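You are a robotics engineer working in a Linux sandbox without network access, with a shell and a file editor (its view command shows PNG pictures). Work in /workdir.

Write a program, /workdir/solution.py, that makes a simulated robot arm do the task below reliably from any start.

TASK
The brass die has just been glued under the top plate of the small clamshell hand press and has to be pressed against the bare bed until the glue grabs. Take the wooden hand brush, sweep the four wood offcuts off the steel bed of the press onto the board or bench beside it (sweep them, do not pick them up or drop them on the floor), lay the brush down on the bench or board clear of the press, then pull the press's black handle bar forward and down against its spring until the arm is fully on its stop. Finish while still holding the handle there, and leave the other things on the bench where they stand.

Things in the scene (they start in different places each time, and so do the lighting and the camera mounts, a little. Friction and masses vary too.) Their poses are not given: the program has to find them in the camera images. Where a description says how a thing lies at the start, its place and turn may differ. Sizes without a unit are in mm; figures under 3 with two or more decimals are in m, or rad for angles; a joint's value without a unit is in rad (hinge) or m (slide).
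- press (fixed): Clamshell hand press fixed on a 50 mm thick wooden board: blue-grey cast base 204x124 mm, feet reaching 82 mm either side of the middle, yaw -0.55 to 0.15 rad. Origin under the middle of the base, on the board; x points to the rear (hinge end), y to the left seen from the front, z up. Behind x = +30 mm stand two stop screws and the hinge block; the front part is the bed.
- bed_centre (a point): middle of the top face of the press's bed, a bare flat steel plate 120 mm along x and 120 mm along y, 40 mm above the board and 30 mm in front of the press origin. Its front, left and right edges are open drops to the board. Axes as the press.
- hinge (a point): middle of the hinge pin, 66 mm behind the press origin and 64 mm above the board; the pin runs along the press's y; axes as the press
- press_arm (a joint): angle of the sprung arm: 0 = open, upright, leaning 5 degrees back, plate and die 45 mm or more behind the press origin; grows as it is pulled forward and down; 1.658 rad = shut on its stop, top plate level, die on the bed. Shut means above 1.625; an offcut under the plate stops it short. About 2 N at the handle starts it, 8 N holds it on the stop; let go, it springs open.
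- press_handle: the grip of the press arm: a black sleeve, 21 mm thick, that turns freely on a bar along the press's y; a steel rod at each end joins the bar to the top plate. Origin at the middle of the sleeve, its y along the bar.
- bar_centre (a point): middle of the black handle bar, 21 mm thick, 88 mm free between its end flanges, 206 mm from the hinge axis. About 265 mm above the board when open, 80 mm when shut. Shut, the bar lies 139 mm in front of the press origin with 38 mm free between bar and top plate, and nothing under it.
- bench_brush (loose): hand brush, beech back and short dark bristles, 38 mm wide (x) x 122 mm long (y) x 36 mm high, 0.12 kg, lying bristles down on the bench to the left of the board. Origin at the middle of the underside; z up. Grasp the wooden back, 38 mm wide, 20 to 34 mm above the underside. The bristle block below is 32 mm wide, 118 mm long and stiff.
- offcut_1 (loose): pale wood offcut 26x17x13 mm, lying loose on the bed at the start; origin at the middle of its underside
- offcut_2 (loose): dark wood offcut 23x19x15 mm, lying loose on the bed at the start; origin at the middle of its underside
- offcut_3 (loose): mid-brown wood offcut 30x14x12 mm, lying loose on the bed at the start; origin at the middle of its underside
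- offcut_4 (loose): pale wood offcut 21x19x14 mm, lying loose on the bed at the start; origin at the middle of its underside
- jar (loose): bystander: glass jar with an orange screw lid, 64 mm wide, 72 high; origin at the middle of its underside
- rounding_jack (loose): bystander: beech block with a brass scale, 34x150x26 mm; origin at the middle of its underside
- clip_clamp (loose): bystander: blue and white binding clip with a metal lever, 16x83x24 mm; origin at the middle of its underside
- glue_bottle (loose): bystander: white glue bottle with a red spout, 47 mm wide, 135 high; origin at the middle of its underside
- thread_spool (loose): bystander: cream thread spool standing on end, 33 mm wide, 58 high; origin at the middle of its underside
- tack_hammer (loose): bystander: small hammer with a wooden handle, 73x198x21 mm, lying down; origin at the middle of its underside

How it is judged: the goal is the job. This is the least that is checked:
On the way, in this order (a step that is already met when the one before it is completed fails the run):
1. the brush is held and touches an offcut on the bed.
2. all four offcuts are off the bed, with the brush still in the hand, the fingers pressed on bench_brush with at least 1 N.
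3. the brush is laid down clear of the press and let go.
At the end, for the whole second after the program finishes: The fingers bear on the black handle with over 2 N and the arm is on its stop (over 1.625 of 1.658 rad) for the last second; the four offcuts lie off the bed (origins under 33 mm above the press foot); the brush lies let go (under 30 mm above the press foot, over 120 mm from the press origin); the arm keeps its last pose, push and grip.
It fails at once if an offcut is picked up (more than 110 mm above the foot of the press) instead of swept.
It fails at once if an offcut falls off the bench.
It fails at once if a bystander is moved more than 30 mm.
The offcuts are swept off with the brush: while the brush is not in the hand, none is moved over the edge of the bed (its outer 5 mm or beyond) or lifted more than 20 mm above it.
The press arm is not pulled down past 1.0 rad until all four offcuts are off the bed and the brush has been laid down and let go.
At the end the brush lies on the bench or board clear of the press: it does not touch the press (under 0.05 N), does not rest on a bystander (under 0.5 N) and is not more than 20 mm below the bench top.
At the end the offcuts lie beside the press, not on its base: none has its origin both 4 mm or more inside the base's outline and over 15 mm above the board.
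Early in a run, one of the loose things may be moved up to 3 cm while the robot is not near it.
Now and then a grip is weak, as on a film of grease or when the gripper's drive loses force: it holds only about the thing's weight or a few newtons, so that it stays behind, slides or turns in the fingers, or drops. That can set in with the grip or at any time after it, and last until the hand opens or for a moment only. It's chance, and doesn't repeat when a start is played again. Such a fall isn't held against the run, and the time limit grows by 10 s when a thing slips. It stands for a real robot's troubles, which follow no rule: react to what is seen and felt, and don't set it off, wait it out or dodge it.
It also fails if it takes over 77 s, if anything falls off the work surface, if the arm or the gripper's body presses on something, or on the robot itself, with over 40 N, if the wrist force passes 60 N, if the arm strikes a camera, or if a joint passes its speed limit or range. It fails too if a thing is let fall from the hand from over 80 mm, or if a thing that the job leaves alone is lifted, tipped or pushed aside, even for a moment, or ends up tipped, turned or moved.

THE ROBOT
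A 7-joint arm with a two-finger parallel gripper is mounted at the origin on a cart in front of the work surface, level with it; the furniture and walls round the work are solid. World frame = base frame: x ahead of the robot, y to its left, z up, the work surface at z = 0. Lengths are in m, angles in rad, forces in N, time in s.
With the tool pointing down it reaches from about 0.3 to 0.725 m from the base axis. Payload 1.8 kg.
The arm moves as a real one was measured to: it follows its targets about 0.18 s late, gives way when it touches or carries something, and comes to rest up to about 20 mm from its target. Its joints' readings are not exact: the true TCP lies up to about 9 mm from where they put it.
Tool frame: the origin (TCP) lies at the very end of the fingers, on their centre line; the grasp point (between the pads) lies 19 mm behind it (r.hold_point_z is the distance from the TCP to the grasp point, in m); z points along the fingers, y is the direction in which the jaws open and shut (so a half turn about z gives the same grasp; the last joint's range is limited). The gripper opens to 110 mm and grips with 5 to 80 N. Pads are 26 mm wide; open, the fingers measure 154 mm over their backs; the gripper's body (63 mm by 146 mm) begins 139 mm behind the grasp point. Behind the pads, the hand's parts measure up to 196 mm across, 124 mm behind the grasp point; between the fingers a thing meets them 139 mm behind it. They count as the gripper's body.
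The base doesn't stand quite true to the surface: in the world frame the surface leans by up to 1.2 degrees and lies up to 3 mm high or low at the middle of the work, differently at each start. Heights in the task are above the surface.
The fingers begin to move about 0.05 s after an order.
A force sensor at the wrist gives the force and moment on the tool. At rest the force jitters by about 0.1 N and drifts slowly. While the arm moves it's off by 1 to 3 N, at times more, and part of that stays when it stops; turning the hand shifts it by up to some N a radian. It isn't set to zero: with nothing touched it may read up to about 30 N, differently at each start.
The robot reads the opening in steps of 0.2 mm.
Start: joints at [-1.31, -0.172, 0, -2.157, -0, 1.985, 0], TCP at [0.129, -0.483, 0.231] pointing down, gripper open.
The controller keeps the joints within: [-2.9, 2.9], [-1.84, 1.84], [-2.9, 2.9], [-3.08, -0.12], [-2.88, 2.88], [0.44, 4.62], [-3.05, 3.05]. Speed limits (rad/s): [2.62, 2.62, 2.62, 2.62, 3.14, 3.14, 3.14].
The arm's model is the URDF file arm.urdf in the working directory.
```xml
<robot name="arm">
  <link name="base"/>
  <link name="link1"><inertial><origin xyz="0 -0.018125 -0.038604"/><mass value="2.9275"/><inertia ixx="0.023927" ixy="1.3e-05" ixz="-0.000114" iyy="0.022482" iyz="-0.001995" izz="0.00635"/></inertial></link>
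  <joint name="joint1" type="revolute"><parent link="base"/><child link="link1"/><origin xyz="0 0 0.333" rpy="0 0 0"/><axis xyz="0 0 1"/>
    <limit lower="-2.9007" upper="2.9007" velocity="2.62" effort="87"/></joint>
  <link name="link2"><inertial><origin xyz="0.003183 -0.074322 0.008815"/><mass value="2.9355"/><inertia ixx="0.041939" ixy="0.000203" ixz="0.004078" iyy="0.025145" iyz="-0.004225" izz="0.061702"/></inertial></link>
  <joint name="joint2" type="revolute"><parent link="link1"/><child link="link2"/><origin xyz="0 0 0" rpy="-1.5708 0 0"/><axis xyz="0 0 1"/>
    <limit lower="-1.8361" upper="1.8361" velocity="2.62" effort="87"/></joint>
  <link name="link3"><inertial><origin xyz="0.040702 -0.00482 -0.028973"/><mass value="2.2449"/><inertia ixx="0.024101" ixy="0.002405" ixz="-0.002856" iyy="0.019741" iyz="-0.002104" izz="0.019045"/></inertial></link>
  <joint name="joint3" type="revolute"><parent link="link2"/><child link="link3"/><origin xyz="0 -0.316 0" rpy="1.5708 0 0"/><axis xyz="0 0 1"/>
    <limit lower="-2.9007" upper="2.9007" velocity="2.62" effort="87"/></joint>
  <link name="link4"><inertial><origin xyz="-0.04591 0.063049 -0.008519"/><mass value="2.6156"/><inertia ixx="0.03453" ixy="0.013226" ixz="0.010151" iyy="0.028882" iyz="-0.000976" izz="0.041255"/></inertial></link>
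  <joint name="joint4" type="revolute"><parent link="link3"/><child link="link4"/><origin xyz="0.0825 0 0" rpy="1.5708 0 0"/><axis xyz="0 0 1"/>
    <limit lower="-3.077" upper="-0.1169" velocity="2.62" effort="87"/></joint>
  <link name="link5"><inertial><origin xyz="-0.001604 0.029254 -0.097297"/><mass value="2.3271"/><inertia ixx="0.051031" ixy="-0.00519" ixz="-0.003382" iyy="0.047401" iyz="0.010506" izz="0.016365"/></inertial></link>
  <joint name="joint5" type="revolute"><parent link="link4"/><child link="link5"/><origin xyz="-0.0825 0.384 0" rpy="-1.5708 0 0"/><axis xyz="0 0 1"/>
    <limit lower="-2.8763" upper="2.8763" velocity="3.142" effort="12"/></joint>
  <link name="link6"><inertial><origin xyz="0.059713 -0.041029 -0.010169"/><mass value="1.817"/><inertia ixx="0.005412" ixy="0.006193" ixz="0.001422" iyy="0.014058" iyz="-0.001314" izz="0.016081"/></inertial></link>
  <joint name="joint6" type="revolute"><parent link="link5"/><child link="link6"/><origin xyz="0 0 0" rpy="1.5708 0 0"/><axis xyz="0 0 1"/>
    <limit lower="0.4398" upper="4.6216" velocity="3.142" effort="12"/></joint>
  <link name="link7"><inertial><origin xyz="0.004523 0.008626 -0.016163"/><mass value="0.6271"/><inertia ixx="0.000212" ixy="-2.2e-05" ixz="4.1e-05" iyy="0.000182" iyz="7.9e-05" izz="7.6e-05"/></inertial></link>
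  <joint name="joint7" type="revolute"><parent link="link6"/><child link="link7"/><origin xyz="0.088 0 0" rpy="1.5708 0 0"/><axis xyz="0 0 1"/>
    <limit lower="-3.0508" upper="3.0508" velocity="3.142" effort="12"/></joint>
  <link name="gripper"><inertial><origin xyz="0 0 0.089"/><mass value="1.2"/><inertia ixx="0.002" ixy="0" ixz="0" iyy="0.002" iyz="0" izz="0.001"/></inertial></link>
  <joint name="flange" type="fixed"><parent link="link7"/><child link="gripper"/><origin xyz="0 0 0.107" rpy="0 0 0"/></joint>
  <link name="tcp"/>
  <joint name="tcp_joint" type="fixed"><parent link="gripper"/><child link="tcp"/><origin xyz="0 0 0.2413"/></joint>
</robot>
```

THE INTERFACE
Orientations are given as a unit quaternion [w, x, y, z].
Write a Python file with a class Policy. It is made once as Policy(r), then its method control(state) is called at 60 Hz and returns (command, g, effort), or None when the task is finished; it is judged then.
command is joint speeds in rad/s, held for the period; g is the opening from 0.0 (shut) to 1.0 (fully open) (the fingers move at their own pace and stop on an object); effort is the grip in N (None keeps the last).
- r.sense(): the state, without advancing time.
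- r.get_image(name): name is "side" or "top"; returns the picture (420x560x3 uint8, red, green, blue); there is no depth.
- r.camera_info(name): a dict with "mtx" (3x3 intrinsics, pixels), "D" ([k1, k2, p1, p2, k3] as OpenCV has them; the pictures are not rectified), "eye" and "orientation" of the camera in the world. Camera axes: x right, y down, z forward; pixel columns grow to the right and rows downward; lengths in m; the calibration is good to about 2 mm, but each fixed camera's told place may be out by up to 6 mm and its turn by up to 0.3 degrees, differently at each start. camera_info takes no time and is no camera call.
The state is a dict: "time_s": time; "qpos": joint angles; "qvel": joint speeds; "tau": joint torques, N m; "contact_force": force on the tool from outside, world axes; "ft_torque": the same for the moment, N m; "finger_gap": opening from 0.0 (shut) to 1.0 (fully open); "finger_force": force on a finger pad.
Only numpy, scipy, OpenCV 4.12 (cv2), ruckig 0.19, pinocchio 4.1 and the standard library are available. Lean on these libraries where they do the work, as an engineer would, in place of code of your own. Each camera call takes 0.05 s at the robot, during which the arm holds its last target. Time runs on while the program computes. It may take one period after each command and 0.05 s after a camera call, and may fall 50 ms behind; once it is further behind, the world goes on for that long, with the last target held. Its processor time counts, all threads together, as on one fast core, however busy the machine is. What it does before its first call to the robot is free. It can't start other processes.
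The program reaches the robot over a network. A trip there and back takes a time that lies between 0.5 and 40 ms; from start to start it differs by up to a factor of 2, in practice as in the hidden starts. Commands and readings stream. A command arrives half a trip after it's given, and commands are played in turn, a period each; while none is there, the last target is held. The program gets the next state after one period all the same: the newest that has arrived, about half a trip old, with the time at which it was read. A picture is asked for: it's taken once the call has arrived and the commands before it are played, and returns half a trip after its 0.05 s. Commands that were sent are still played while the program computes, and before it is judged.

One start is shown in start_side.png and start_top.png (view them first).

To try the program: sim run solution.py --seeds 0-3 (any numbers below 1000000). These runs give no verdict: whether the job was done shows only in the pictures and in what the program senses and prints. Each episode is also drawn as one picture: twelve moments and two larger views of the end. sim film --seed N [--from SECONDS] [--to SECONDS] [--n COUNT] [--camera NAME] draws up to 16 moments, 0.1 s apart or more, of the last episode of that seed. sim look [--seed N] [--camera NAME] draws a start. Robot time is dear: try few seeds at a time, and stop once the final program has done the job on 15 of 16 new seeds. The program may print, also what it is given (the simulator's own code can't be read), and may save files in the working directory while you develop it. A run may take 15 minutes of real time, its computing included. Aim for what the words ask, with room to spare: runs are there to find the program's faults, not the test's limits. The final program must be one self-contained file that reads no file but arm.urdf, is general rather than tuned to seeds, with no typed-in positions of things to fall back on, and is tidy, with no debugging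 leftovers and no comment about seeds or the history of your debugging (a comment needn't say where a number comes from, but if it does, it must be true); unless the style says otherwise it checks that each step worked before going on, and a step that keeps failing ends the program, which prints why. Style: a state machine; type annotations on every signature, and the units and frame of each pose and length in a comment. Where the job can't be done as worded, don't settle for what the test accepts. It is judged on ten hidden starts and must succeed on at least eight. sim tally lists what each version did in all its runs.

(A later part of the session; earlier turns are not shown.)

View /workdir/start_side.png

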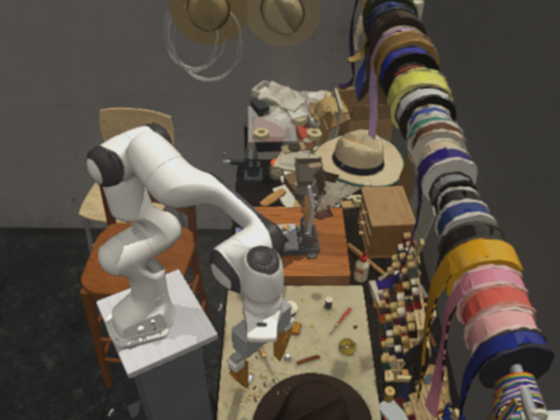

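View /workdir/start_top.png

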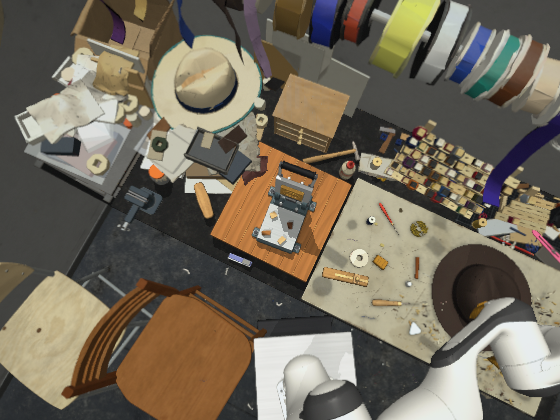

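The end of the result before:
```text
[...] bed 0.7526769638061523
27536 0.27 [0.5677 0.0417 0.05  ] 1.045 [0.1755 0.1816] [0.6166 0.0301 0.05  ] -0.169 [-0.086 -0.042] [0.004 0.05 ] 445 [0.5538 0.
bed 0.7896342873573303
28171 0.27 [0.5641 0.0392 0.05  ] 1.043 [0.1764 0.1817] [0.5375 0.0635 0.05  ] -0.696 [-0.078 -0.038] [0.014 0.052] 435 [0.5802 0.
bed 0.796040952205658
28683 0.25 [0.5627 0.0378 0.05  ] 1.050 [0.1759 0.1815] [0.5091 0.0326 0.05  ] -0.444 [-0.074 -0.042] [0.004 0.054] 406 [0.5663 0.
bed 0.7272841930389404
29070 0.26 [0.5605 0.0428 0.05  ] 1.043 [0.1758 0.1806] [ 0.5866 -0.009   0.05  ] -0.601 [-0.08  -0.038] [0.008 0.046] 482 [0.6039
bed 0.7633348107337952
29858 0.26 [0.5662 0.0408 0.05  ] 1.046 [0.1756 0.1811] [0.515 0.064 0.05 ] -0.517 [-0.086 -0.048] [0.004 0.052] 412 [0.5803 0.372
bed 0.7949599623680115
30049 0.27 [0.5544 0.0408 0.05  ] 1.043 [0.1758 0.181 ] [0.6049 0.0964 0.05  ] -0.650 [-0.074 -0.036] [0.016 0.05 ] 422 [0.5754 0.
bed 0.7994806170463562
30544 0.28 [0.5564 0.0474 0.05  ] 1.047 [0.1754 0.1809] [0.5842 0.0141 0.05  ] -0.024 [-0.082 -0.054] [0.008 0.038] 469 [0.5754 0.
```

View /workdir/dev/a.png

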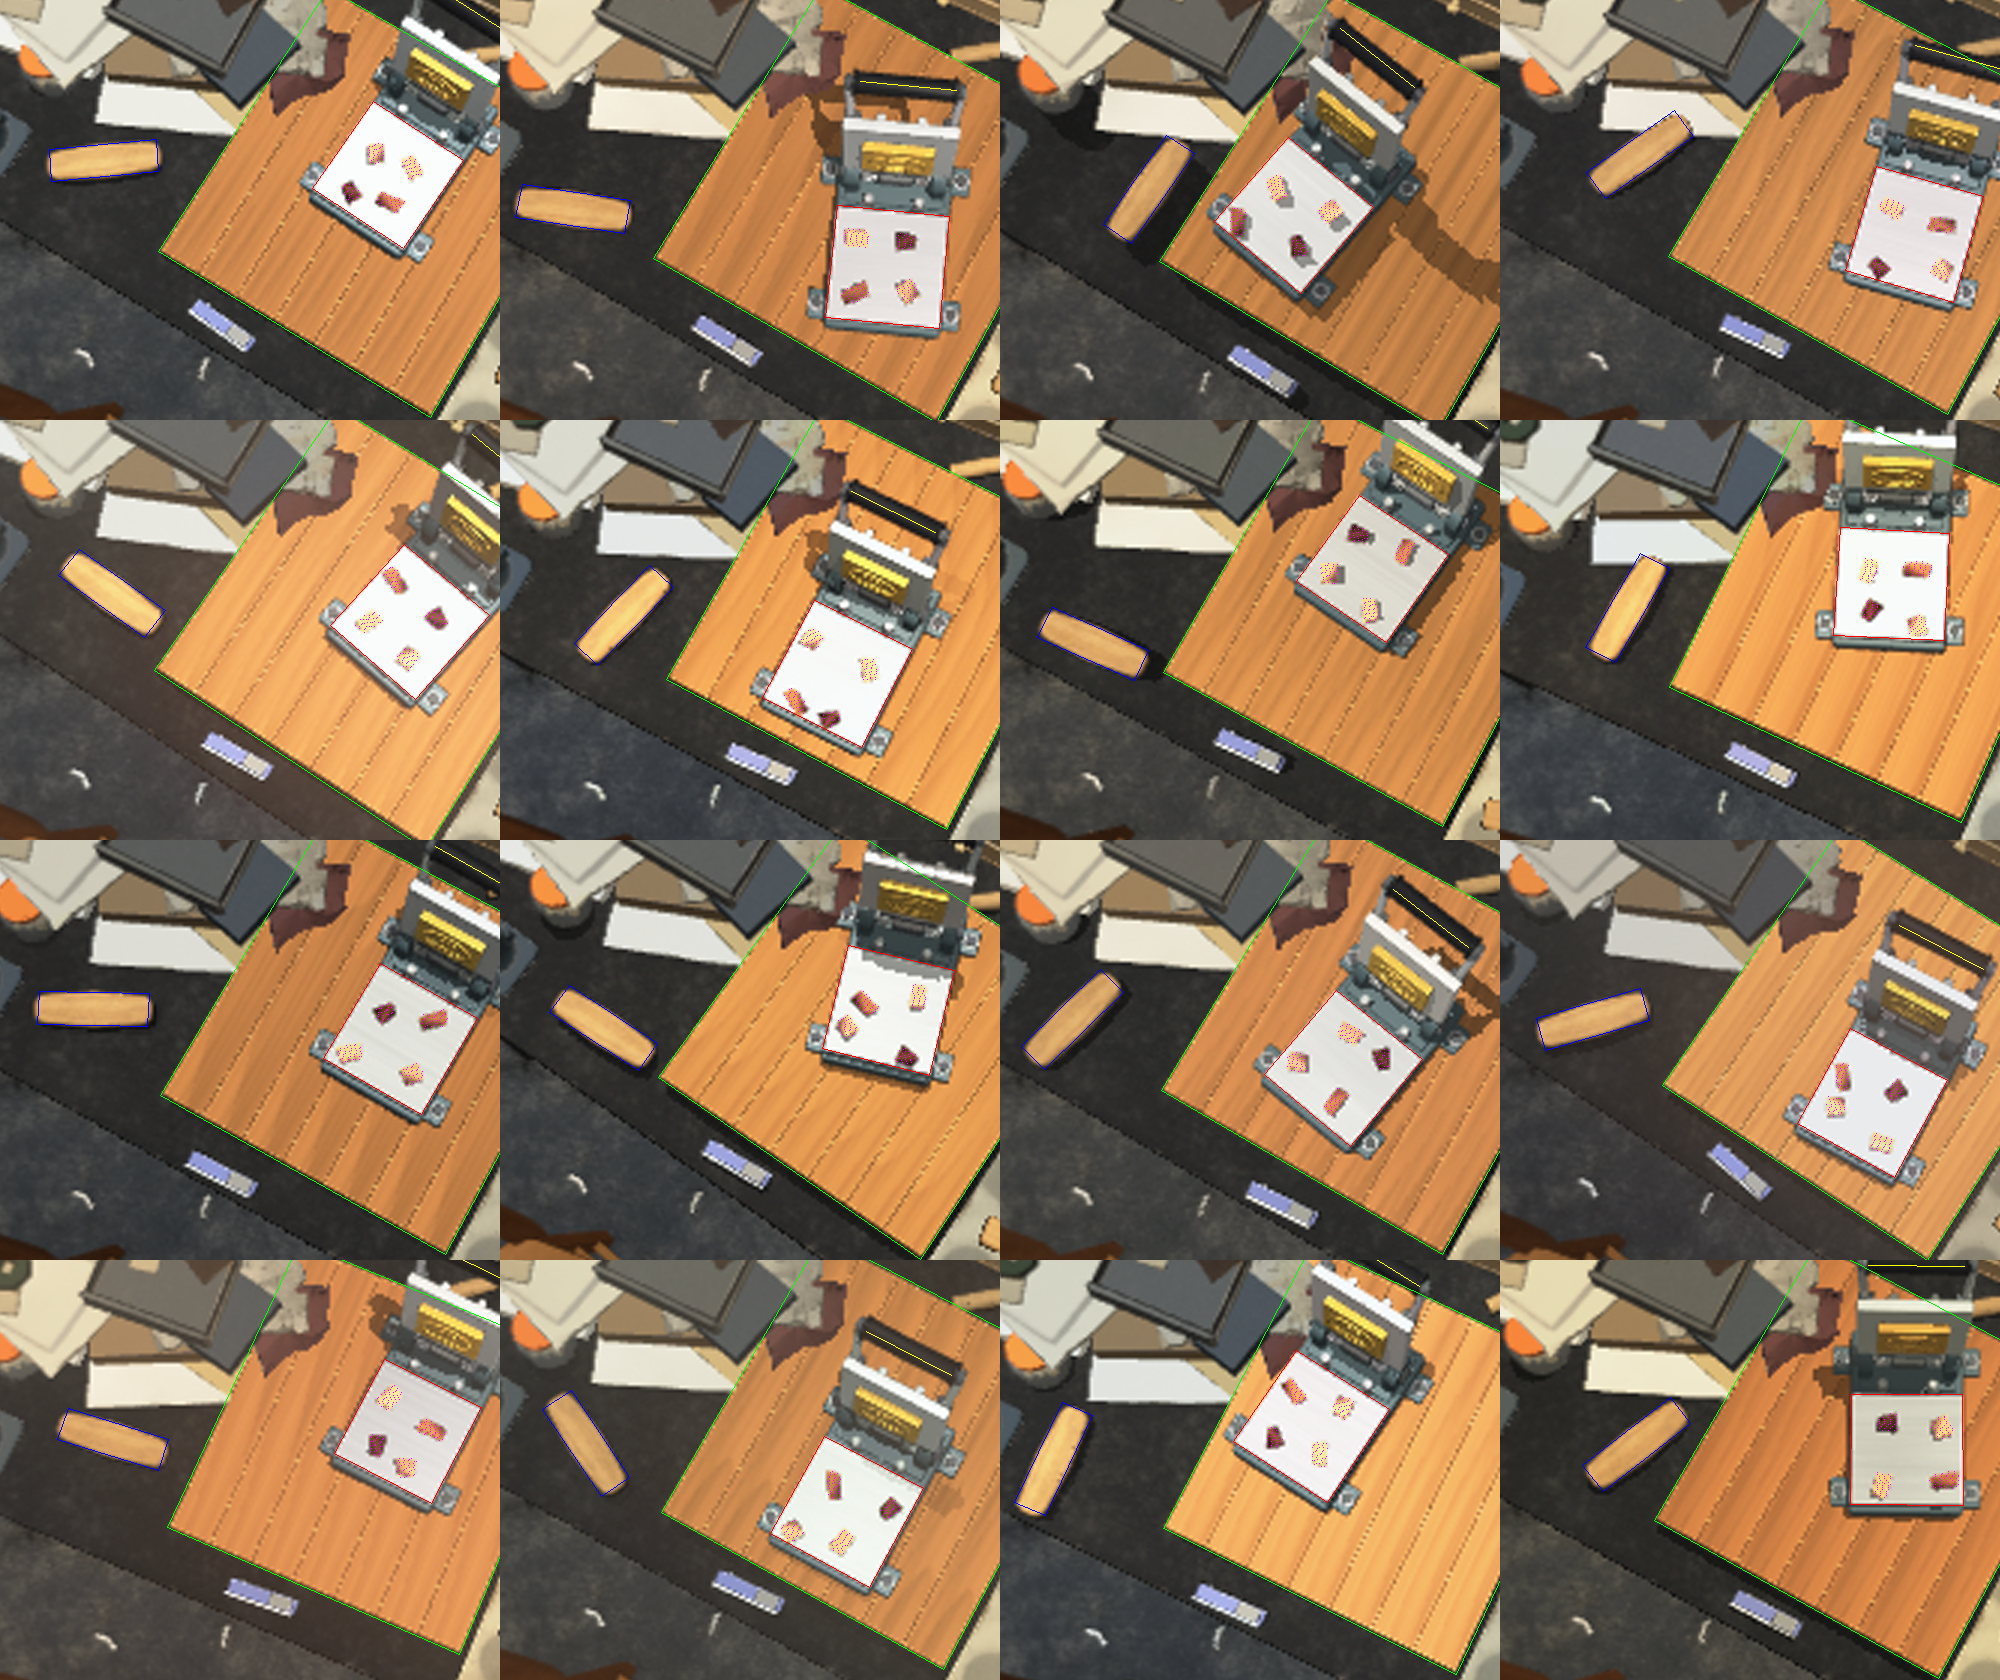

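```bash
cd /workdir; cat > dev/exp.py <<'E'
import pickle
M=pin.buildModelFromUrdf('arm.urdf');D=M.createData();F=M.getFrameId('tcp')
def fk(q):
    pin.framesForwardKinematics(M,D,q);return D.oMf[F].copy()
def jac(q): return pin.computeFrameJacobian(M,D,q,F,pin.LOCAL_WORLD_ALIGNED)
def ik(q,p,R):
    q=q.copy()
    for i in range(3):
        T=fk(q);J=jac(q);e=np.r_[p-T.translation,pin.log3(R@T.rotation.T)]
        Ji=J.T@np.linalg.inv(J@J.T+1e-4*np.eye(6));n=np.zeros(7);n[2]=-0.02*q[2]
        q+=Ji@e+n-Ji@J@n
    return q
def down(y): return rot_z(y)@np.diag([1.,-1,-1])
class Policy:
    def __init__(s,r):
        s.r=r;s.log=[];s.ims=[];s.g=1.;s.gen=s.run();s.tag=''
    def control(s,st):
        s.st=st
        c=next(s.gen,None)
        if c is None:
            pickle.dump((s.log,s.ims),open('dev/exp.pkl','wb'));return None
        s.log.append(dict(st,qc=s.q.copy(),tag=s.tag));return c,s.g,60.
    def go(s,p,y,T,hold=0.,stop=None):
        p0,y0=s.p,s.y;n=int(T*60)
        for i in range(n+int(hold*60)):
            u=min(1,(i+1)/n);u=u*u*(3-2*u) if stop is None else u
            s.p=p0+u*(np.array(p)-p0);s.y=y0+u*(y-y0)
            q=ik(s.q,s.p,down(s.y));v=(q-s.q)*60;s.q=q;yield v
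            if stop and stop():return
    def snap(s):
        s.ims.append([(s.r.get_image(n),s.r.camera_info(n)) for n in('top','side')]+[s.st['qpos']])
    def run(s):
        top=Picture(s.r.get_image('top'),s.r.camera_info('top'))
        b=find_board(top);P=find_press(top,b);left=b.frame.origin+[.1,.2,-.017];br=find_brush(top,top,b,Frame(left,0),.2)
        s.q=s.st['qpos'].copy();T=fk(s.q);s.p=T.translation;s.y=np.arctan2(T.rotation[1,0],T.rotation[0,0])
        by=(br.yaw+np.pi/2)%np.pi-np.pi/2
        s.tag='a';yield from s.go([.38,-.2,.23],-.7,1.5,.8)
        s.tag='b';yield from s.go([.42,.15,.23],by,1.5,.8);s.snap();s.g=.7
        s.tag='c';yield from s.go([*br.origin[:2],.1],by,1.5,.8);s.snap()
        f0=s.st['contact_force']
        s.tag='d';yield from s.go([*br.origin[:2],-.04],by,3.5,0,lambda:(s.st['contact_force']-f0)[2]>12)
        s.tag='e';yield from s.go(s.p,by,.5)
        z=fk(s.st['qpos']).translation[2]
        s.tag='f';yield from s.go([*br.origin[:2],z+.012],by,.6,.6);s.g=0
        s.tag='g';yield from s.go(s.p,by,1.2);s.snap()
        s.tag='h';yield from s.go([*br.origin[:2],.14],by,1,.5)
        s.tag='i';yield from s.go(P.to_world([-.035,.085,.09]),P.yaw,1.5,.8);s.snap()
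        s.tag='j';yield from s.go(P.to_world([-.035,-.085,.09]),P.yaw,2.5,.8);s.snap()
        s.tag='k';yield from s.go(P.to_world([-.035,-.125,.07]),P.yaw,.7,.8)
        f0=s.st['contact_force']
        s.tag='l';yield from s.go(P.to_world([-.035,-.125,-.04]),P.yaw,3,0,lambda:(s.st['contact_force']-f0)[2]>15)
        s.tag='m';yield from s.go(s.p,P.yaw,.7);s.snap()
        s.tag='n';yield from s.go(P.to_world([-.035,-.125,.07]),P.yaw,1.5,.5)
        print(P,br)
E
cat dev/p1.py dev/exp.py > dev/run.py; sim run dev/run.py --seeds 0
cat > dev/an.py <<'E'
import sys;sys.path.insert(0,'dev')
from run import *
np.set_printoptions(precision=1,suppress=True,linewidth=220)
log,ims=pickle.load(open('dev/exp.pkl','rb'))
f0=log[0]['contact_force']
for i,l in enumerate(log):
    if i%12==0 or (i+1<len(log) and log[i+1]['tag']!=l['tag']):
        a=fk(l['qpos']).translation;c=fk(l['qc']).translation
        print(l['tag'],'%.2f'%l['time_s'],a*1e3,(c-a)*1e3,(l['qc']-l['qpos'])*1e3,l['contact_force']-f0,'%.1f %.1f'%(l['finger_gap']*110,l['finger_force']))
E
python3 dev/an.py
```

```text
seed 0: ran (28.69 s, 0.17 s of it while the program computed)
  peaks (forces smoothed over 0.04 s; joint_speed as a share of its limit): {'wrist_N': 15.59, 'joint_speed': 0.34}
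  printed:
    bed 0.7896342873573303
    score 0.8687924742698669
    Frame(origin=array([0.53749311, 0.06348207, 0.05      ]), yaw=np.float64(-0.6962104728776857)) Frame(origin=array([0.58024351, 0.3868347 , 0.033     ]), yaw=2.373572740779625)
seed 0 drawn, picture: /workdir/pics/film_19_0.png
1 run
a 0.00 [ 128.8 -482.5  230.1] [ 0.1  0.1 -0. ] [ 0.1 -2.2  0.1 -2.8  0.   2.6 -0. ] [0. 0. 0.] 110.0 0.0
a 0.43 [ 128.9 -482.3  230. ] [14.1 15.8  0.2] [ 19.5 -36.7  15.7 -38.8   3.5   4.5  -0.7] [-0.6 -0.5  0.4] 110.0 0.0
a 0.63 [ 139.7 -473.6  226.7] [36.4 44.4  3.3] [  59.2 -103.1   38.7  -98.4   14.9    5.1    1.5] [-2.2 -0.1 -0.7] 110.0 0.0
a 0.83 [ 173.9 -442.4  224.9] [47.3 63.9  5.2] [  95.4 -134.7   47.4 -118.7   33.6    0.3   13.8] [-3.3 -2.  -0. ] 110.0 0.0
a 1.03 [ 224.  -392.2  226.6] [47.1 69.8  3.5] [ 122.1 -112.3   44.9  -92.8   39.5   -6.9   27.5] [-0.2  0.9  1.5] 110.0 0.0
a 1.23 [ 276.1 -333.6  228. ] [42.5 64.6  2.1] [132.5 -59.2  32.7 -44.3  33.8 -10.   35.6] [-0.4  1.  -0.2] 110.0 0.0
a 1.43 [ 322.3 -277.2  228.2] [34.2 50.7  1.8] [122.6 -10.6  10.4  -3.1  20.3  -7.9  35.9] [ 0.1 -1.  -0.9] 110.0 0.0
a 1.63 [ 356.2 -231.3  227.9] [21.6 28.8  2.1] [ 94.3  12.8 -19.6  15.4   6.2  -4.6  27.5] [0.1 0.7 1.3] 110.0 0.0
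a 1.83 [ 373.6 -201.9  227.6] [6.4 1.9 2.4] [ 65.   17.2 -58.2  17.4 -11.2  -3.3  16.7] [-0.4  1.5 -0. ] 110.0 0.0
a 2.03 [ 377.5 -194.3  227.4] [ 2.5 -5.7  2.6] [ 55.9  15.9 -59.9  17.2 -25.2  -2.6  20.1] [-0.7  0.6 -0.3] 110.0 0.0
a 2.23 [ 376.5 -196.2  227.1] [ 3.5 -3.9  2.9] [ 52.2  13.4 -46.2  16.8 -28.5  -2.3  27.4] [-1.5  0.1 -0.3] 110.0 0.0
a 2.43 [ 376.4 -196.1  226.9] [ 3.6 -3.9  3.1] [ 44.8  11.7 -38.8  16.4 -26.3  -2.1  25.7] [-1.4  0.1 -0.5] 110.0 0.0
a 2.52 [ 376.6 -195.7  226.9] [ 3.4 -4.3  3.1] [ 41.6  11.4 -36.7  16.3 -25.4  -2.   24.3] [-1.5 -0.1 -0.4] 110.0 0.0
b 2.63 [ 376.7 -195.4  226.9] [4.  1.4 3.1] [ 43.1   4.2 -26.9  10.3 -20.9  -2.8  34.3] [-1.3  0.  -0.2] 110.0 0.0
b 2.83 [ 379.  -190.9  227. ] [ 5.6 31.1  3. ] [ 69.3 -31.3   9.  -19.6  -4.3  -7.8  89.7] [-1.6 -0.5 -0.2] 110.0 0.0
b 3.03 [ 389.  -166.6  226.5] [ 1.9 62.5  3.5] [ 90.7 -69.7  50.9 -48.3  22.8 -15.4 142.2] [-0.5 -2.6  2. ] 110.0 0.0
b 3.23 [ 400.4 -114.5  225.5] [-1.7 77.9  4.5] [111.  -64.5  61.5 -37.7  44.5 -20.3 170.7] [ 0.  -2.  -0.8] 110.0 0.0
b 3.43 [409.2 -43.7 226.3] [-2.6 76.1  3.7] [121.7 -18.1  49.2  -0.   36.8 -16.7 180.4] [-1.3  0.1  1.8] 110.0 0.0
b 3.63 [410.8  26.6 225.8] [ 2.7 66.5  4.2] [120.6  36.5  23.4  44.2  16.7  -8.9 168.3] [-2.4  0.  -2.9] 110.0 0.0
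b 3.83 [409.   85.7 227.3] [ 9.4 49.9  2.7] [109.8  74.3 -12.7  70.   -3.2  -1.7 130.7] [-0.2  0.2  0.6] 110.0 0.0
b 4.03 [410.4 131.5 228.6] [ 9.6 18.5  1.4] [ 94.1  54.4 -59.2  46.7 -25.6   1.5  69.5] [-2.   1.4  0.9] 110.0 0.0
b 4.23 [411.8 152.1 227.2] [ 8.2 -2.1  2.8] [ 77.2  20.4 -77.5  19.1 -36.1   2.7  31.5] [-1.   0.5  0.1] 110.0 0.0
b 4.43 [413.8 150.  226.3] [6.2 0.  3.7] [ 67.1   9.9 -60.6  13.5 -31.4   3.3  30. ] [-1.4 -0.  -0.4] 110.0 0.0
b 4.63 [414.2 148.6 226.7] [5.8 1.4 3.3] [ 57.1   9.2 -47.7  13.3 -27.7   3.6  29. ] [-1.  -0.  -0.1] 110.0 0.0
b 4.82 [413.9 149.3 227. ] [6.1 0.7 3. ] [ 47.7   9.4 -40.8  13.3 -25.1   3.8  25.3] [-1.2 -0.  -0.2] 110.0 0.0
c 4.83 [413.9 149.4 227.1] [6.2 0.7 2.9] [ 47.    9.7 -40.2  13.4 -24.9   3.9  25.1] [-1.2 -0.  -0.2] 110.0 0.0
c 5.15 [413.6 150.  226.8] [15.4 13.4 -4.1] [ 45.6  53.6 -20.   37.3 -20.6  25.3  41.1] [-2.  -0.7 -0.5] 81.0 0.0
c 5.35 [419.7 160.1 222.9] [ 30.5  34.5 -17.4] [ 60.6 136.7  -7.1  90.2 -22.3  50.1  68.9] [-1.6 -1.   1.2] 77.0 0.0
c 5.55 [437.7 188.5 209.3] [ 41.3  48.7 -27.1] [ 64.2 200.6  -0.4 150.3 -28.5  46.5  82.4] [-1.8  0.1  2.2] 77.0 0.0
c 5.75 [464.6 228.7 187.1] [ 46.1  55.5 -30.7] [ 64.1 228.   -3.  201.2 -31.9  22.7  81.1] [-1.  -1.7  1.2] 77.0 0.0
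c 5.95 [495.1 274.9 161. ] [ 45.9  54.  -29.2] [ 63.  224.6 -13.5 231.4 -28.   -6.8  66.8] [ 1.  -0.2  1.4] 77.0 0.0
c 6.15 [524.4 321.4 135.2] [ 40.8  43.3 -23. ] [ 58.2 193.6 -26.  228.2 -19.9 -30.8  46.6] [-1.9  0.8  1. ] 77.0 0.0
c 6.35 [552.3 360.9 112.5] [ 26.6  23.8 -11.3] [ 43.4 128.2 -28.5 174.1 -13.1 -50.6  28.3] [-1.6 -0.1  0.7] 77.0 0.0
c 6.55 [571.5 384.4  96.7] [8.8 2.4 3.3] [ 25.9  37.1 -25.7  72.3  -7.6 -47.   14.1] [-2.  -0.2 -1. ] 77.0 0.0
c 6.75 [578.2 388.9  93. ] [ 2.  -2.1  7. ] [ 20.7   6.2 -22.4  32.   -3.4 -37.   10.5] [-1.   0.2 -0.4] 77.0 0.0
c 6.95 [580.5 387.9  95.7] [-0.3 -1.1  4.3] [ 20.7   5.7 -20.8  24.1  -0.4 -30.5   8.8] [-1.3  0.1  0.3] 77.0 0.0
c 7.15 [581.  387.4  96. ] [-0.8 -0.6  4. ] [ 19.6   5.6 -19.6  22.9   1.7 -29.4   7.6] [-1.3  0.3 -0. ] 77.0 0.0
c 7.23 [581.  387.4  96. ] [-0.8 -0.5  4. ] [ 19.    5.6 -19.1  22.9   2.4 -29.3   7.2] [-1.3  0.4 -0.2] 77.0 0.0
d 7.47 [581.1 387.2  96. ] [-0.9 -0.3 -0.7] [ 17.3  10.4 -17.5  18.2   3.2 -19.8   6.8] [-1.2  0.1 -0.2] 77.0 0.0
d 7.67 [580.8 386.7  94.4] [-0.6  0.2 -7.1] [ 17.5  16.7 -17.8  10.7   4.2  -3.8   6.2] [-1.4  0.3 -0.3] 77.0 0.0
d 7.87 [578.9 385.1  87.4] [ 1.3  1.7 -8.1] [ 17.1  15.5 -17.3   3.7   4.9  12.    5.8] [-0.7  0.1  0.7] 77.0 0.0
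d 8.07 [576.5 383.4  79.1] [ 3.7  3.4 -7.8] [ 16.7  12.8 -16.9  -2.7   5.4  27.4   5.5] [-1.4  0.7 -0.1] 77.0 0.0
d 8.27 [576.7 383.4  71.8] [ 3.6  3.4 -8.4] [ 16.5  10.7 -16.6  -8.5   5.8  34.    5.2] [-1.  -0.1 -0.1] 77.0 0.0
d 8.47 [577.5 384.   64.1] [ 2.7  2.8 -8.8] [ 16.3   8.5 -16.5 -13.1   6.1  36.1   5.1] [-1.6 -0.2  0.1] 77.0 0.0
d 8.67 [577.8 384.2  56. ] [ 2.4  2.6 -8.6] [ 16.1   7.7 -16.3 -14.1   6.3  36.4   5. ] [-1.2 -0.6 -0.5] 77.0 0.0
d 8.87 [577.8 384.2  47.9] [ 2.5  2.6 -8.6] [ 16.    7.9 -16.2 -13.6   6.4  36.3   4.9] [-1.5  0.1 -0.6] 77.0 0.0
d 9.07 [577.8 384.2  40. ] [ 2.5  2.6 -8.7] [ 16.    8.6 -16.1 -12.9   6.5  36.2   4.8] [-1.8 -0.6  0.2] 77.0 0.0
d 9.27 [577.8 384.2  32.1] [ 2.5  2.6 -8.7] [ 16.    9.2 -16.  -12.2   6.6  36.    4.8] [-0.6 -0.1  0.2] 77.0 0.0
d 9.47 [577.7 384.3  24.1] [ 2.5  2.6 -8.8] [ 15.9   9.7 -16.  -11.4   6.7  35.8   4.7] [-1.  -0.6  0.2] 77.0 0.0
d 9.67 [577.7 384.3  16.1] [ 2.5  2.6 -8.8] [ 15.9  10.2 -15.9 -10.7   6.7  35.6   4.7] [-0.9 -0.7  0.7] 77.0 0.0
d 9.87 [578.1 384.5  11. ] [  2.2   2.3 -11.7] [ 15.9  14.8 -15.9 -10.7   6.8  39.    4.7] [-3.4 -1.7  6.6] 77.0 2.9
d 10.07 [578.  384.5  10.7] [  2.2   2.3 -19.4] [ 15.9  27.5 -15.9 -10.6   6.8  51.2   4.7] [-3.4 -1.6  8.6] 77.0 4.2
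d 10.20 [578.1 384.5  10.4] [  2.1   2.3 -24.4] [ 16.   36.2 -15.9  -9.6   6.8  58.1   4.7] [-4.3 -2.2 11.7] 77.0 5.8
e 10.27 [578.1 384.6  10.2] [  2.1   2.3 -24.2] [ 16.   36.2 -15.9  -9.    6.8  57.2   4.7] [-4.8 -2.6 13.1] 76.9 6.5
e 10.47 [578.1 384.6  10.1] [  2.1   2.3 -24.1] [ 16.   36.2 -16.   -8.5   6.9  56.4   4.7] [-5.  -2.9 14.6] 76.9 7.2
e 10.67 [578.1 384.6  10.1] [  2.1   2.3 -24.1] [ 16.   36.2 -16.   -8.5   6.8  56.4   4.7] [-5.  -2.9 14.6] 76.9 7.2
e 10.70 [578.1 384.6  10.1] [  2.1   2.3 -24.1] [ 16.   36.2 -16.   -8.5   6.8  56.4   4.7] [-5.  -2.9 14.5] 76.9 7.2
f 10.87 [578.1 384.6  10.1] [  2.1   2.3 -17.3] [ 16.   25.2 -16.   -8.2   6.9  45.2   4.7] [-5.  -2.9 14.6] 76.9 7.2
f 11.07 [578.3 384.7  10.6] [ 1.9  2.1 -0.6] [ 16.   -0.8 -16.   -5.8   6.9  16.    4.7] [-4.8 -2.8  9.9] 76.9 4.9
f 11.27 [578.7 385.   11.6] [ 1.5  1.9 10.1] [ 16.  -16.8 -16.   -2.6   6.9  -4.7   4.7] [-2.1 -0.7  1.3] 77.0 0.7
f 11.47 [579.7 385.6  13.4] [0.5 1.2 8.7] [ 16.  -15.6 -16.   -3.7   6.9  -5.3   4.6] [-1.2 -0.2 -0.8] 77.0 0.0
f 11.67 [580.3 386.   14.7] [-0.1  0.8  7.4] [ 16.  -13.8 -16.   -4.    6.9  -5.3   4.7] [-1.2 -0.1  0.1] 77.0 0.0
f 11.87 [580.3 386.   14.7] [-0.1  0.8  7.3] [ 16.  -13.8 -16.   -4.    6.9  -5.3   4.7] [-1.2 -0.1 -0.2] 77.0 0.0
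f 11.90 [580.3 386.1  14.8] [-0.1  0.8  7.3] [ 16.  -13.8 -16.   -4.    6.9  -5.3   4.6] [-1.  -0.  -0.2] 77.0 0.0
g 12.07 [580.3 386.   14.8] [-0.1  0.8  7.3] [ 16.  -13.7 -16.   -4.    6.9  -5.2   4.7] [-3.6 -1.9 -0.6] 54.2 0.2
g 12.27 [580.5 386.1  15. ] [-0.2  0.7  7.1] [ 15.9 -13.6 -15.9  -4.3   6.9  -5.1   4.7] [-1.3  0.  -1.2] 34.7 59.2
g 12.47 [580.5 386.1  15. ] [-0.2  0.7  7.1] [ 15.9 -13.6 -15.9  -4.3   6.9  -5.1   4.6] [-1.2  0.3 -0.5] 34.5 33.4
g 12.67 [580.5 386.1  15. ] [-0.2  0.7  7. ] [ 15.8 -13.6 -15.9  -4.3   6.9  -5.1   4.6] [-1.3  0.1 -0.5] 34.5 33.4
g 12.87 [580.5 386.1  15. ] [-0.2  0.7  7.1] [ 15.9 -13.6 -15.9  -4.3   6.9  -5.1   4.6] [-1.2  0.2 -0.4] 34.5 33.4
g 13.07 [580.5 386.1  15. ] [-0.2  0.7  7. ] [ 15.9 -13.6 -15.9  -4.3   6.9  -5.2   4.6] [-1.1  0.2 -0.4] 34.5 33.4
g 13.10 [580.4 386.1  15. ] [-0.2  0.7  7.1] [ 15.9 -13.6 -15.9  -4.3   6.9  -5.2   4.6] [-1.2  0.2 -0.6] 34.5 33.4
h 13.38 [580.5 386.1  15. ] [-0.2  0.7 15.8] [ 15.9 -26.  -15.9  -1.1   6.9 -20.8   4.6] [-1.1  0.2 -0.5] 34.5 33.4
h 13.58 [581.9 387.1  18.5] [-1.7 -0.2 39.5] [ 15.8 -57.8 -15.9  12.1   6.9 -70.8   4.6] [-1.2 -0.2 -2.6] 34.5 33.4
h 13.78 [584.1 388.3  40.7] [-3.9 -1.5 52. ] [  15.7  -70.4  -15.9   26.     6.9 -101.6    4.6] [-1.4 -0.6 -1.5] 34.5 33.4
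h 13.98 [585.  388.6  79.1] [-4.8 -1.8 44.6] [ 15.6 -53.2 -15.9  33.9   6.9 -94.5   4.6] [-2.2 -0.1  1. ] 34.5 33.4
h 14.18 [584.8 388.2 114.7] [-4.5 -1.4 24.9] [ 15.5 -25.5 -15.9  26.9   6.9 -62.1   4.6] [-1.7  0.7 -0.1] 34.5 33.4
h 14.38 [584.5 388.  132.9] [-4.3 -1.1  7.1] [ 15.4  -6.9 -15.9  10.5   6.9 -28.9   4.6] [-0.9 -0.7 -0.2] 34.5 33.4
h 14.58 [584.  387.7 133.9] [-3.8 -0.8  6.1] [ 15.3  -5.9 -15.9   9.1   6.9 -25.    4.6] [-1.  -0.1 -1.8] 34.5 33.4
h 14.72 [583.9 387.5 133.8] [-3.6 -0.7  6.2] [ 15.3  -5.9 -15.8   9.1   6.9 -24.4   4.6] [-1.1 -0.2 -1.3] 34.5 33.4
i 14.78 [583.8 387.5 133.8] [-3.7 -2.1  6.2] [ 14.   -8.8 -16.2   4.6   7.1 -22.7   2.6] [-1.1 -0.1 -1.4] 34.5 33.4
i 14.98 [584.3 386.7 133.7] [ -5.3 -19.6   6.3] [ -4.  -46.5 -18.8 -54.7   9.   -1.  -25.5] [-1.7  0.5 -1.5] 34.5 33.4
i 15.18 [585.2 374.  130.9] [ -8.4 -41.4   9.1] [ -36.7 -103.2  -13.3 -136.9   12.1   34.3  -72.1] [-0.9  2.3 -1.5] 34.5 33.4
i 15.38 [583.9 339.5 129.7] [-10.  -50.9  10.3] [ -54.3 -130.9  -11.9 -175.8   15.1   61.8  -97.5] [-0.7 -0.3 -1. ] 34.5 33.4
i 15.58 [584.3 292.  131.5] [-13.4 -50.2   8.5] [ -57.6 -127.6  -11.6 -170.2   17.    62.1 -105.6] [-1.1 -1.7 -1.2] 34.5 33.4
i 15.78 [581.2 241.9 132.6] [-13.  -43.1   7.4] [ -56.  -108.6   -8.8 -140.7   17.3   53.5 -101.9] [ 0.2  0.9 -1.4] 34.5 33.4
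i 15.98 [576.1 197.2 132.8] [-10.  -30.7   7.2] [ -48.4  -83.4   -2.4 -102.5   16.4   42.3  -84.8] [-1.  -0.6 -1.1] 34.5 33.4
i 16.18 [571.4 163.7 132.9] [ -6.2 -12.2   7.1] [-31.2 -56.1   7.3 -63.4  14.4  31.2 -51.8] [-1.2 -1.3 -0.8] 34.5 33.4
i 16.38 [568.2 147.3 133.2] [-3.1  3.8  6.8] [-17.8 -34.6  19.3 -34.1  12.1  23.1 -21. ] [-1.9 -1.4 -1.4] 34.5 33.4
i 16.58 [566.9 146.8 133.2] [-1.7  4.4  6.8] [-23.9 -29.9  26.1 -27.4  10.5  20.4 -17.1] [-1.2 -0.  -1.6] 34.5 33.4
i 16.78 [566.3 149.  133. ] [-1.1  2.1  7. ] [-27.  -29.9  25.8 -26.8   9.4  19.6 -16.4] [-1.4  0.2 -1.4] 34.5 33.4
i 16.98 [566.3 149.1 133. ] [-1.2  2.   7. ] [-25.2 -29.9  24.3 -26.8   8.6  19.5 -15.8] [-1.  -0.1 -1.4] 34.5 33.4
i 17.02 [566.3 149.1 133. ] [-1.2  2.1  7. ] [-24.9 -30.   24.1 -26.8   8.5  19.4 -15.8] [-1.1 -0.1 -1.4] 34.5 33.4
j 17.30 [566.4 149.  133. ] [-2.6  0.5  7. ] [-23.9 -35.   21.4 -33.7   8.2  21.2 -17.7] [-1.3 -0.1 -1.4] 34.5 33.4
j 17.50 [565.7 148.  132.5] [-6.9 -4.5  7.5] [-28.2 -51.   19.3 -54.2   8.2  25.9 -25.4] [-1.1  0.1 -1.6] 34.5 33.4
j 17.70 [562.  142.9 132. ] [-11.1  -8.8   8. ] [-31.4 -67.1  16.8 -73.5   8.2  30.1 -32.6] [-2.   0.3 -1.4] 34.5 33.4
j 17.90 [555.  133.7 131.9] [-14.3 -11.9   8.1] [-32.4 -78.3  13.4 -86.9   8.1  33.2 -37.2] [-0.7  1.1 -1.8] 34.5 33.4
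j 18.10 [545.1 122.  132.2] [-16.2 -14.3   7.8] [-32.5 -85.3   9.3 -94.3   7.5  34.5 -41. ] [-2.  -0.2 -1.3] 34.5 33.4
j 18.30 [533.2 108.5 132.4] [-17.1 -16.1   7.6] [-32.1 -88.9   4.9 -96.6   6.5  34.2 -44.1] [-0.1 -0.1 -1. ] 34.5 33.4
j 18.50 [520.1  94.  132.5] [-17.1 -17.1   7.5] [-30.9 -89.6   0.6 -94.8   5.   32.5 -46.2] [-1.6 -0.2 -1.7] 34.5 33.4
j 18.70 [506.6  79.  132.7] [-16.2 -17.4   7.3] [-29.2 -87.5  -3.1 -89.5   3.1  30.2 -46.9] [-0.6 -0.3 -1.6] 34.5 33.4
j 18.90 [493.3  64.3 133. ] [-14.6 -16.5   7. ] [-28.5 -82.5  -3.6 -81.4   1.2  27.6 -45.8] [-0.7  0.3 -1.3] 34.5 33.4
j 19.10 [481.1  50.7 133.2] [-12.2 -14.7   6.8] [-27.5 -74.9  -2.1 -70.9  -0.2  25.  -42.8] [-1.5 -0.3 -1.1] 34.5 33.4
j 19.30 [470.5  39.1 133.4] [ -9.  -12.1   6.6] [-25.2 -64.7   0.1 -58.5  -0.9  22.7 -38.1] [-2.3 -0.1 -1.3] 34.5 33.4
j 19.50 [462.2  30.2 133.7] [-5.2 -8.4  6.3] [-22.3 -51.9   4.3 -44.3  -0.4  20.8 -31.6] [-1.1  0.1 -1.2] 34.5 33.4
j 19.70 [457.   24.5 133.9] [-0.9 -3.8  6.1] [-19.6 -37.4  11.3 -29.    1.4  19.2 -23.4] [-1.3 -0.3 -1.4] 34.5 33.4
j 19.90 [455.3  22.4 134.1] [ 0.8 -1.7  5.9] [-21.1 -30.7  17.3 -22.2   3.   18.  -20.1] [-1.6 -0.1 -1.3] 34.5 33.4
j 20.10 [455.3  22.  134.1] [ 0.8 -1.2  5.9] [-24.5 -30.4  21.5 -21.6   4.1  17.4 -19.8] [-1.1  0.  -1.2] 34.5 33.4
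j 20.30 [455.4  21.6 134.1] [ 0.8 -0.9  5.9] [-24.8 -30.3  22.3 -21.6   4.9  17.3 -19.7] [-1.1  0.2 -1.2] 34.5 33.4
j 20.43 [455.4  21.5 134.1] [ 0.7 -0.8  5.9] [-24.2 -30.3  21.7 -21.6   5.3  17.3 -19.8] [-1.1  0.1 -1.2] 34.5 33.4
k 20.62 [455.4  21.5 134.1] [ 0.1 -1.5  5.3] [-23.5 -31.6  19.2 -24.5   5.2  18.8 -21.3] [-1.   0.1 -1.3] 34.5 33.4
k 20.82 [455.   20.7 133.5] [ -7.2 -10.    0. ] [-33.2 -46.3  10.8 -54.7   2.8  34.2 -37.2] [-1.2  0.3 -1.2] 34.5 33.4
k 21.02 [449.6  13.7 127.9] [-12.5 -15.8  -2.7] [-36.9 -58.2   1.1 -74.6  -0.8  43.1 -47.6] [-1.1  0.6 -1.1] 34.5 33.4
k 21.22 [438.9   1.7 119. ] [ -8.3 -11.5   1.1] [-26.4 -53.2  -0.6 -58.2  -1.8  34.1 -38.9] [ 0.  -0.8 -0.7] 34.5 33.4
k 21.42 [430.4  -6.6 113.4] [ 0.  -3.4  6.6] [-14.2 -38.5   6.4 -27.2   0.6  18.7 -22.5] [-1.3  0.2 -1.1] 34.5 33.4
k 21.62 [429.   -7.7 113.6] [ 1.4 -2.2  6.4] [-16.7 -32.1  11.7 -20.6   2.4  16.4 -20.6] [-1.1  0.3 -1.6] 34.5 33.4
k 21.82 [429.4  -7.8 114.1] [ 1.1 -2.2  5.9] [-20.4 -30.8  15.5 -20.6   3.6  16.2 -21.1] [-0.9  0.4 -1.5] 34.5 33.4
k 22.02 [429.4  -8.2 114.1] [ 1.1 -1.8  5.9] [-22.2 -30.8  18.2 -20.5   4.6  16.1 -20.8] [-1.   0.4 -1.5] 34.5 33.4
k 22.05 [429.4  -8.2 114.1] [ 1.1 -1.7  5.9] [-22.3 -30.8  18.5 -20.6   4.7  16.1 -20.7] [-1.2  0.3 -1.3] 34.5 33.4
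l 22.22 [429.5  -8.7 114.1] [ 1.  -1.3 -0.2] [-22.9 -20.1  20.  -27.5   5.3  33.2 -20.3] [-1.   0.2 -1.2] 34.5 33.4
l 22.42 [429.1  -8.8 111.1] [ 1.4 -1.2 -4.5] [-22.9  -6.9  20.4 -25.9   5.7  40.5 -20.2] [-1.3  0.3 -1.3] 34.5 33.4
l 22.62 [427.2  -8.8 105.7] [ 3.3 -1.2 -6.5] [-22.6   6.1  19.9 -17.7   6.1  41.9 -20.5] [-2.3 -0.3 -0.7] 34.5 33.4
l 22.82 [426.4  -8.8  99.1] [ 4.1 -1.2 -7.2] [-22.3  11.9  19.6 -13.7   6.4  42.1 -20.7] [-0.8  0.7 -1.3] 34.5 33.4
l 23.02 [426.4  -8.9  91.6] [ 4.1 -1.1 -7.1] [-22.   12.3  19.4 -13.    6.5  41.7 -20.6] [-2.   0.4 -1. ] 34.5 33.4
l 23.22 [426.5  -9.   84.1] [ 4.  -1.  -6.9] [-21.8  12.2  19.4 -13.    6.6  41.7 -20.6] [-1.5  0.2 -0.9] 34.5 33.4
l 23.42 [426.6  -9.   76.8] [ 3.9 -0.9 -7. ] [-21.7  12.8  19.3 -12.7   6.7  41.9 -20.7] [-1.2  0.4 -1. ] 34.5 33.4
l 23.62 [426.7  -9.1  69.6] [ 3.8 -0.9 -7.1] [-21.6  13.6  19.2 -12.2   6.8  42.2 -20.7] [-0.9 -0.2 -1.4] 34.5 33.4
l 23.82 [426.7  -9.2  62.3] [ 3.8 -0.8 -7.1] [-21.5  14.4  19.2 -11.7   6.8  42.4 -20.7] [-0.3 -0.1 -1.2] 34.5 33.4
l 24.02 [427.3  -9.3  57.5] [ 3.2 -0.6 -9.6] [-21.2  20.   19.1 -13.4   6.8  48.4 -20.6] [-2.5  0.3  2.5] 34.5 33.4
l 24.22 [428.7  -9.6  54.2] [  1.8  -0.4 -13.7] [-20.7  30.5  19.2 -13.8   6.9  54.3 -20.5] [-2.4  0.   8. ] 34.5 34.5
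l 24.42 [433.2  -9.6  53.8] [ -2.8  -0.4 -20.6] [-20.7  44.6  19.  -17.3   6.9  59.6 -20.5] [-2.6 -0.4 10.6] 34.7 33.6
l 24.55 [436.   -9.6  53.3] [ -5.5  -0.4 -25. ] [-20.8  54.   19.  -19.4   6.9  63.8 -20.5] [-2.7  0.1 13.2] 34.8 33.8
m 24.62 [437.4  -9.7  53.1] [ -6.9  -0.3 -24.8] [-20.7  52.3  19.  -19.4   6.9  58.2 -20.5] [-2.3  0.3 14.7] 34.8 33.8
m 24.82 [440.6  -9.7  52.9] [-10.1  -0.3 -24.5] [-20.8  49.3  19.  -19.4   6.9  46.8 -20.5] [-3.   0.1 15.1] 35.0 33.4
m 25.02 [440.8  -9.7  52.9] [-10.4  -0.3 -24.6] [-20.8  49.1  19.  -19.4   6.9  45.9 -20.5] [-2.9  0.2 15.2] 35.0 33.4
m 25.22 [440.8  -9.7  52.9] [-10.3  -0.3 -24.5] [-20.8  49.1  19.  -19.4   6.9  45.9 -20.5] [-2.9  0.  15.2] 35.0 33.4
m 25.25 [440.8  -9.7  52.9] [-10.3  -0.3 -24.6] [-20.8  49.1  19.  -19.4   6.9  45.9 -20.5] [-2.8 -0.  15.2] 35.0 33.4
n 25.53 [440.8  -9.7  52.9] [-10.4  -0.3 -21.4] [-20.8  41.   19.  -18.1   6.9  36.5 -20.5] [-2.9  0.1 15.3] 35.0 33.4
n 25.73 [440.8  -9.7  52.9] [-10.3  -0.3 -10.8] [-20.8  14.3  19.  -12.9   6.9   4.7 -20.5] [-2.9  0.1 15.1] 35.0 33.4
n 25.93 [441.3  -9.7  53.6] [-10.8  -0.2   4.1] [-20.8 -21.4  19.1  -3.5   6.9 -42.2 -20.4] [-1.8 -0.2  7.8] 34.8 32.7
n 26.13 [438.3  -9.6  55.3] [-7.8 -0.4 20.4] [-20.8 -55.1  18.9   9.7   6.9 -81.3 -20.3] [-0.4 -0.4 -1.2] 34.5 32.8
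n 26.33 [432.5  -9.4  62.2] [-2.  -0.6 31.2] [-20.8 -72.5  18.6  19.7   6.9 -91.6 -20.3] [-0.9 -0.7 -1.9] 34.5 33.4
n 26.53 [433.4  -9.3  80.3] [-2.9 -0.7 28.1] [-20.8 -64.2  18.5  18.2   6.9 -81.7 -20.3] [-0.7  0.6 -2.3] 34.5 33.4
n 26.73 [434.1  -9.2  97.9] [-3.6 -0.7 20.1] [-20.8 -44.9  18.5  14.5   6.9 -62.3 -20.3] [-1.6 -0.9 -1.2] 34.5 33.4
n 26.93 [433.9  -9.2 108.5] [-3.4 -0.8 11.5] [-20.8 -26.1  18.4   8.9   6.9 -40.  -20.3] [-1.3  0.2 -1.2] 34.5 33.4
n 27.13 [433.6  -9.1 111.1] [-3.1 -0.8  8.9] [-20.8 -19.7  18.4   7.6   6.9 -33.2 -20.3] [-0.9  0.1 -1.5] 34.5 33.4
n 27.33 [433.4  -9.1 111.1] [-2.9 -0.8  8.9] [-20.8 -19.7  18.3   7.6   6.9 -32.6 -20.3] [-0.9  0.2 -1.7] 34.5 33.4
```

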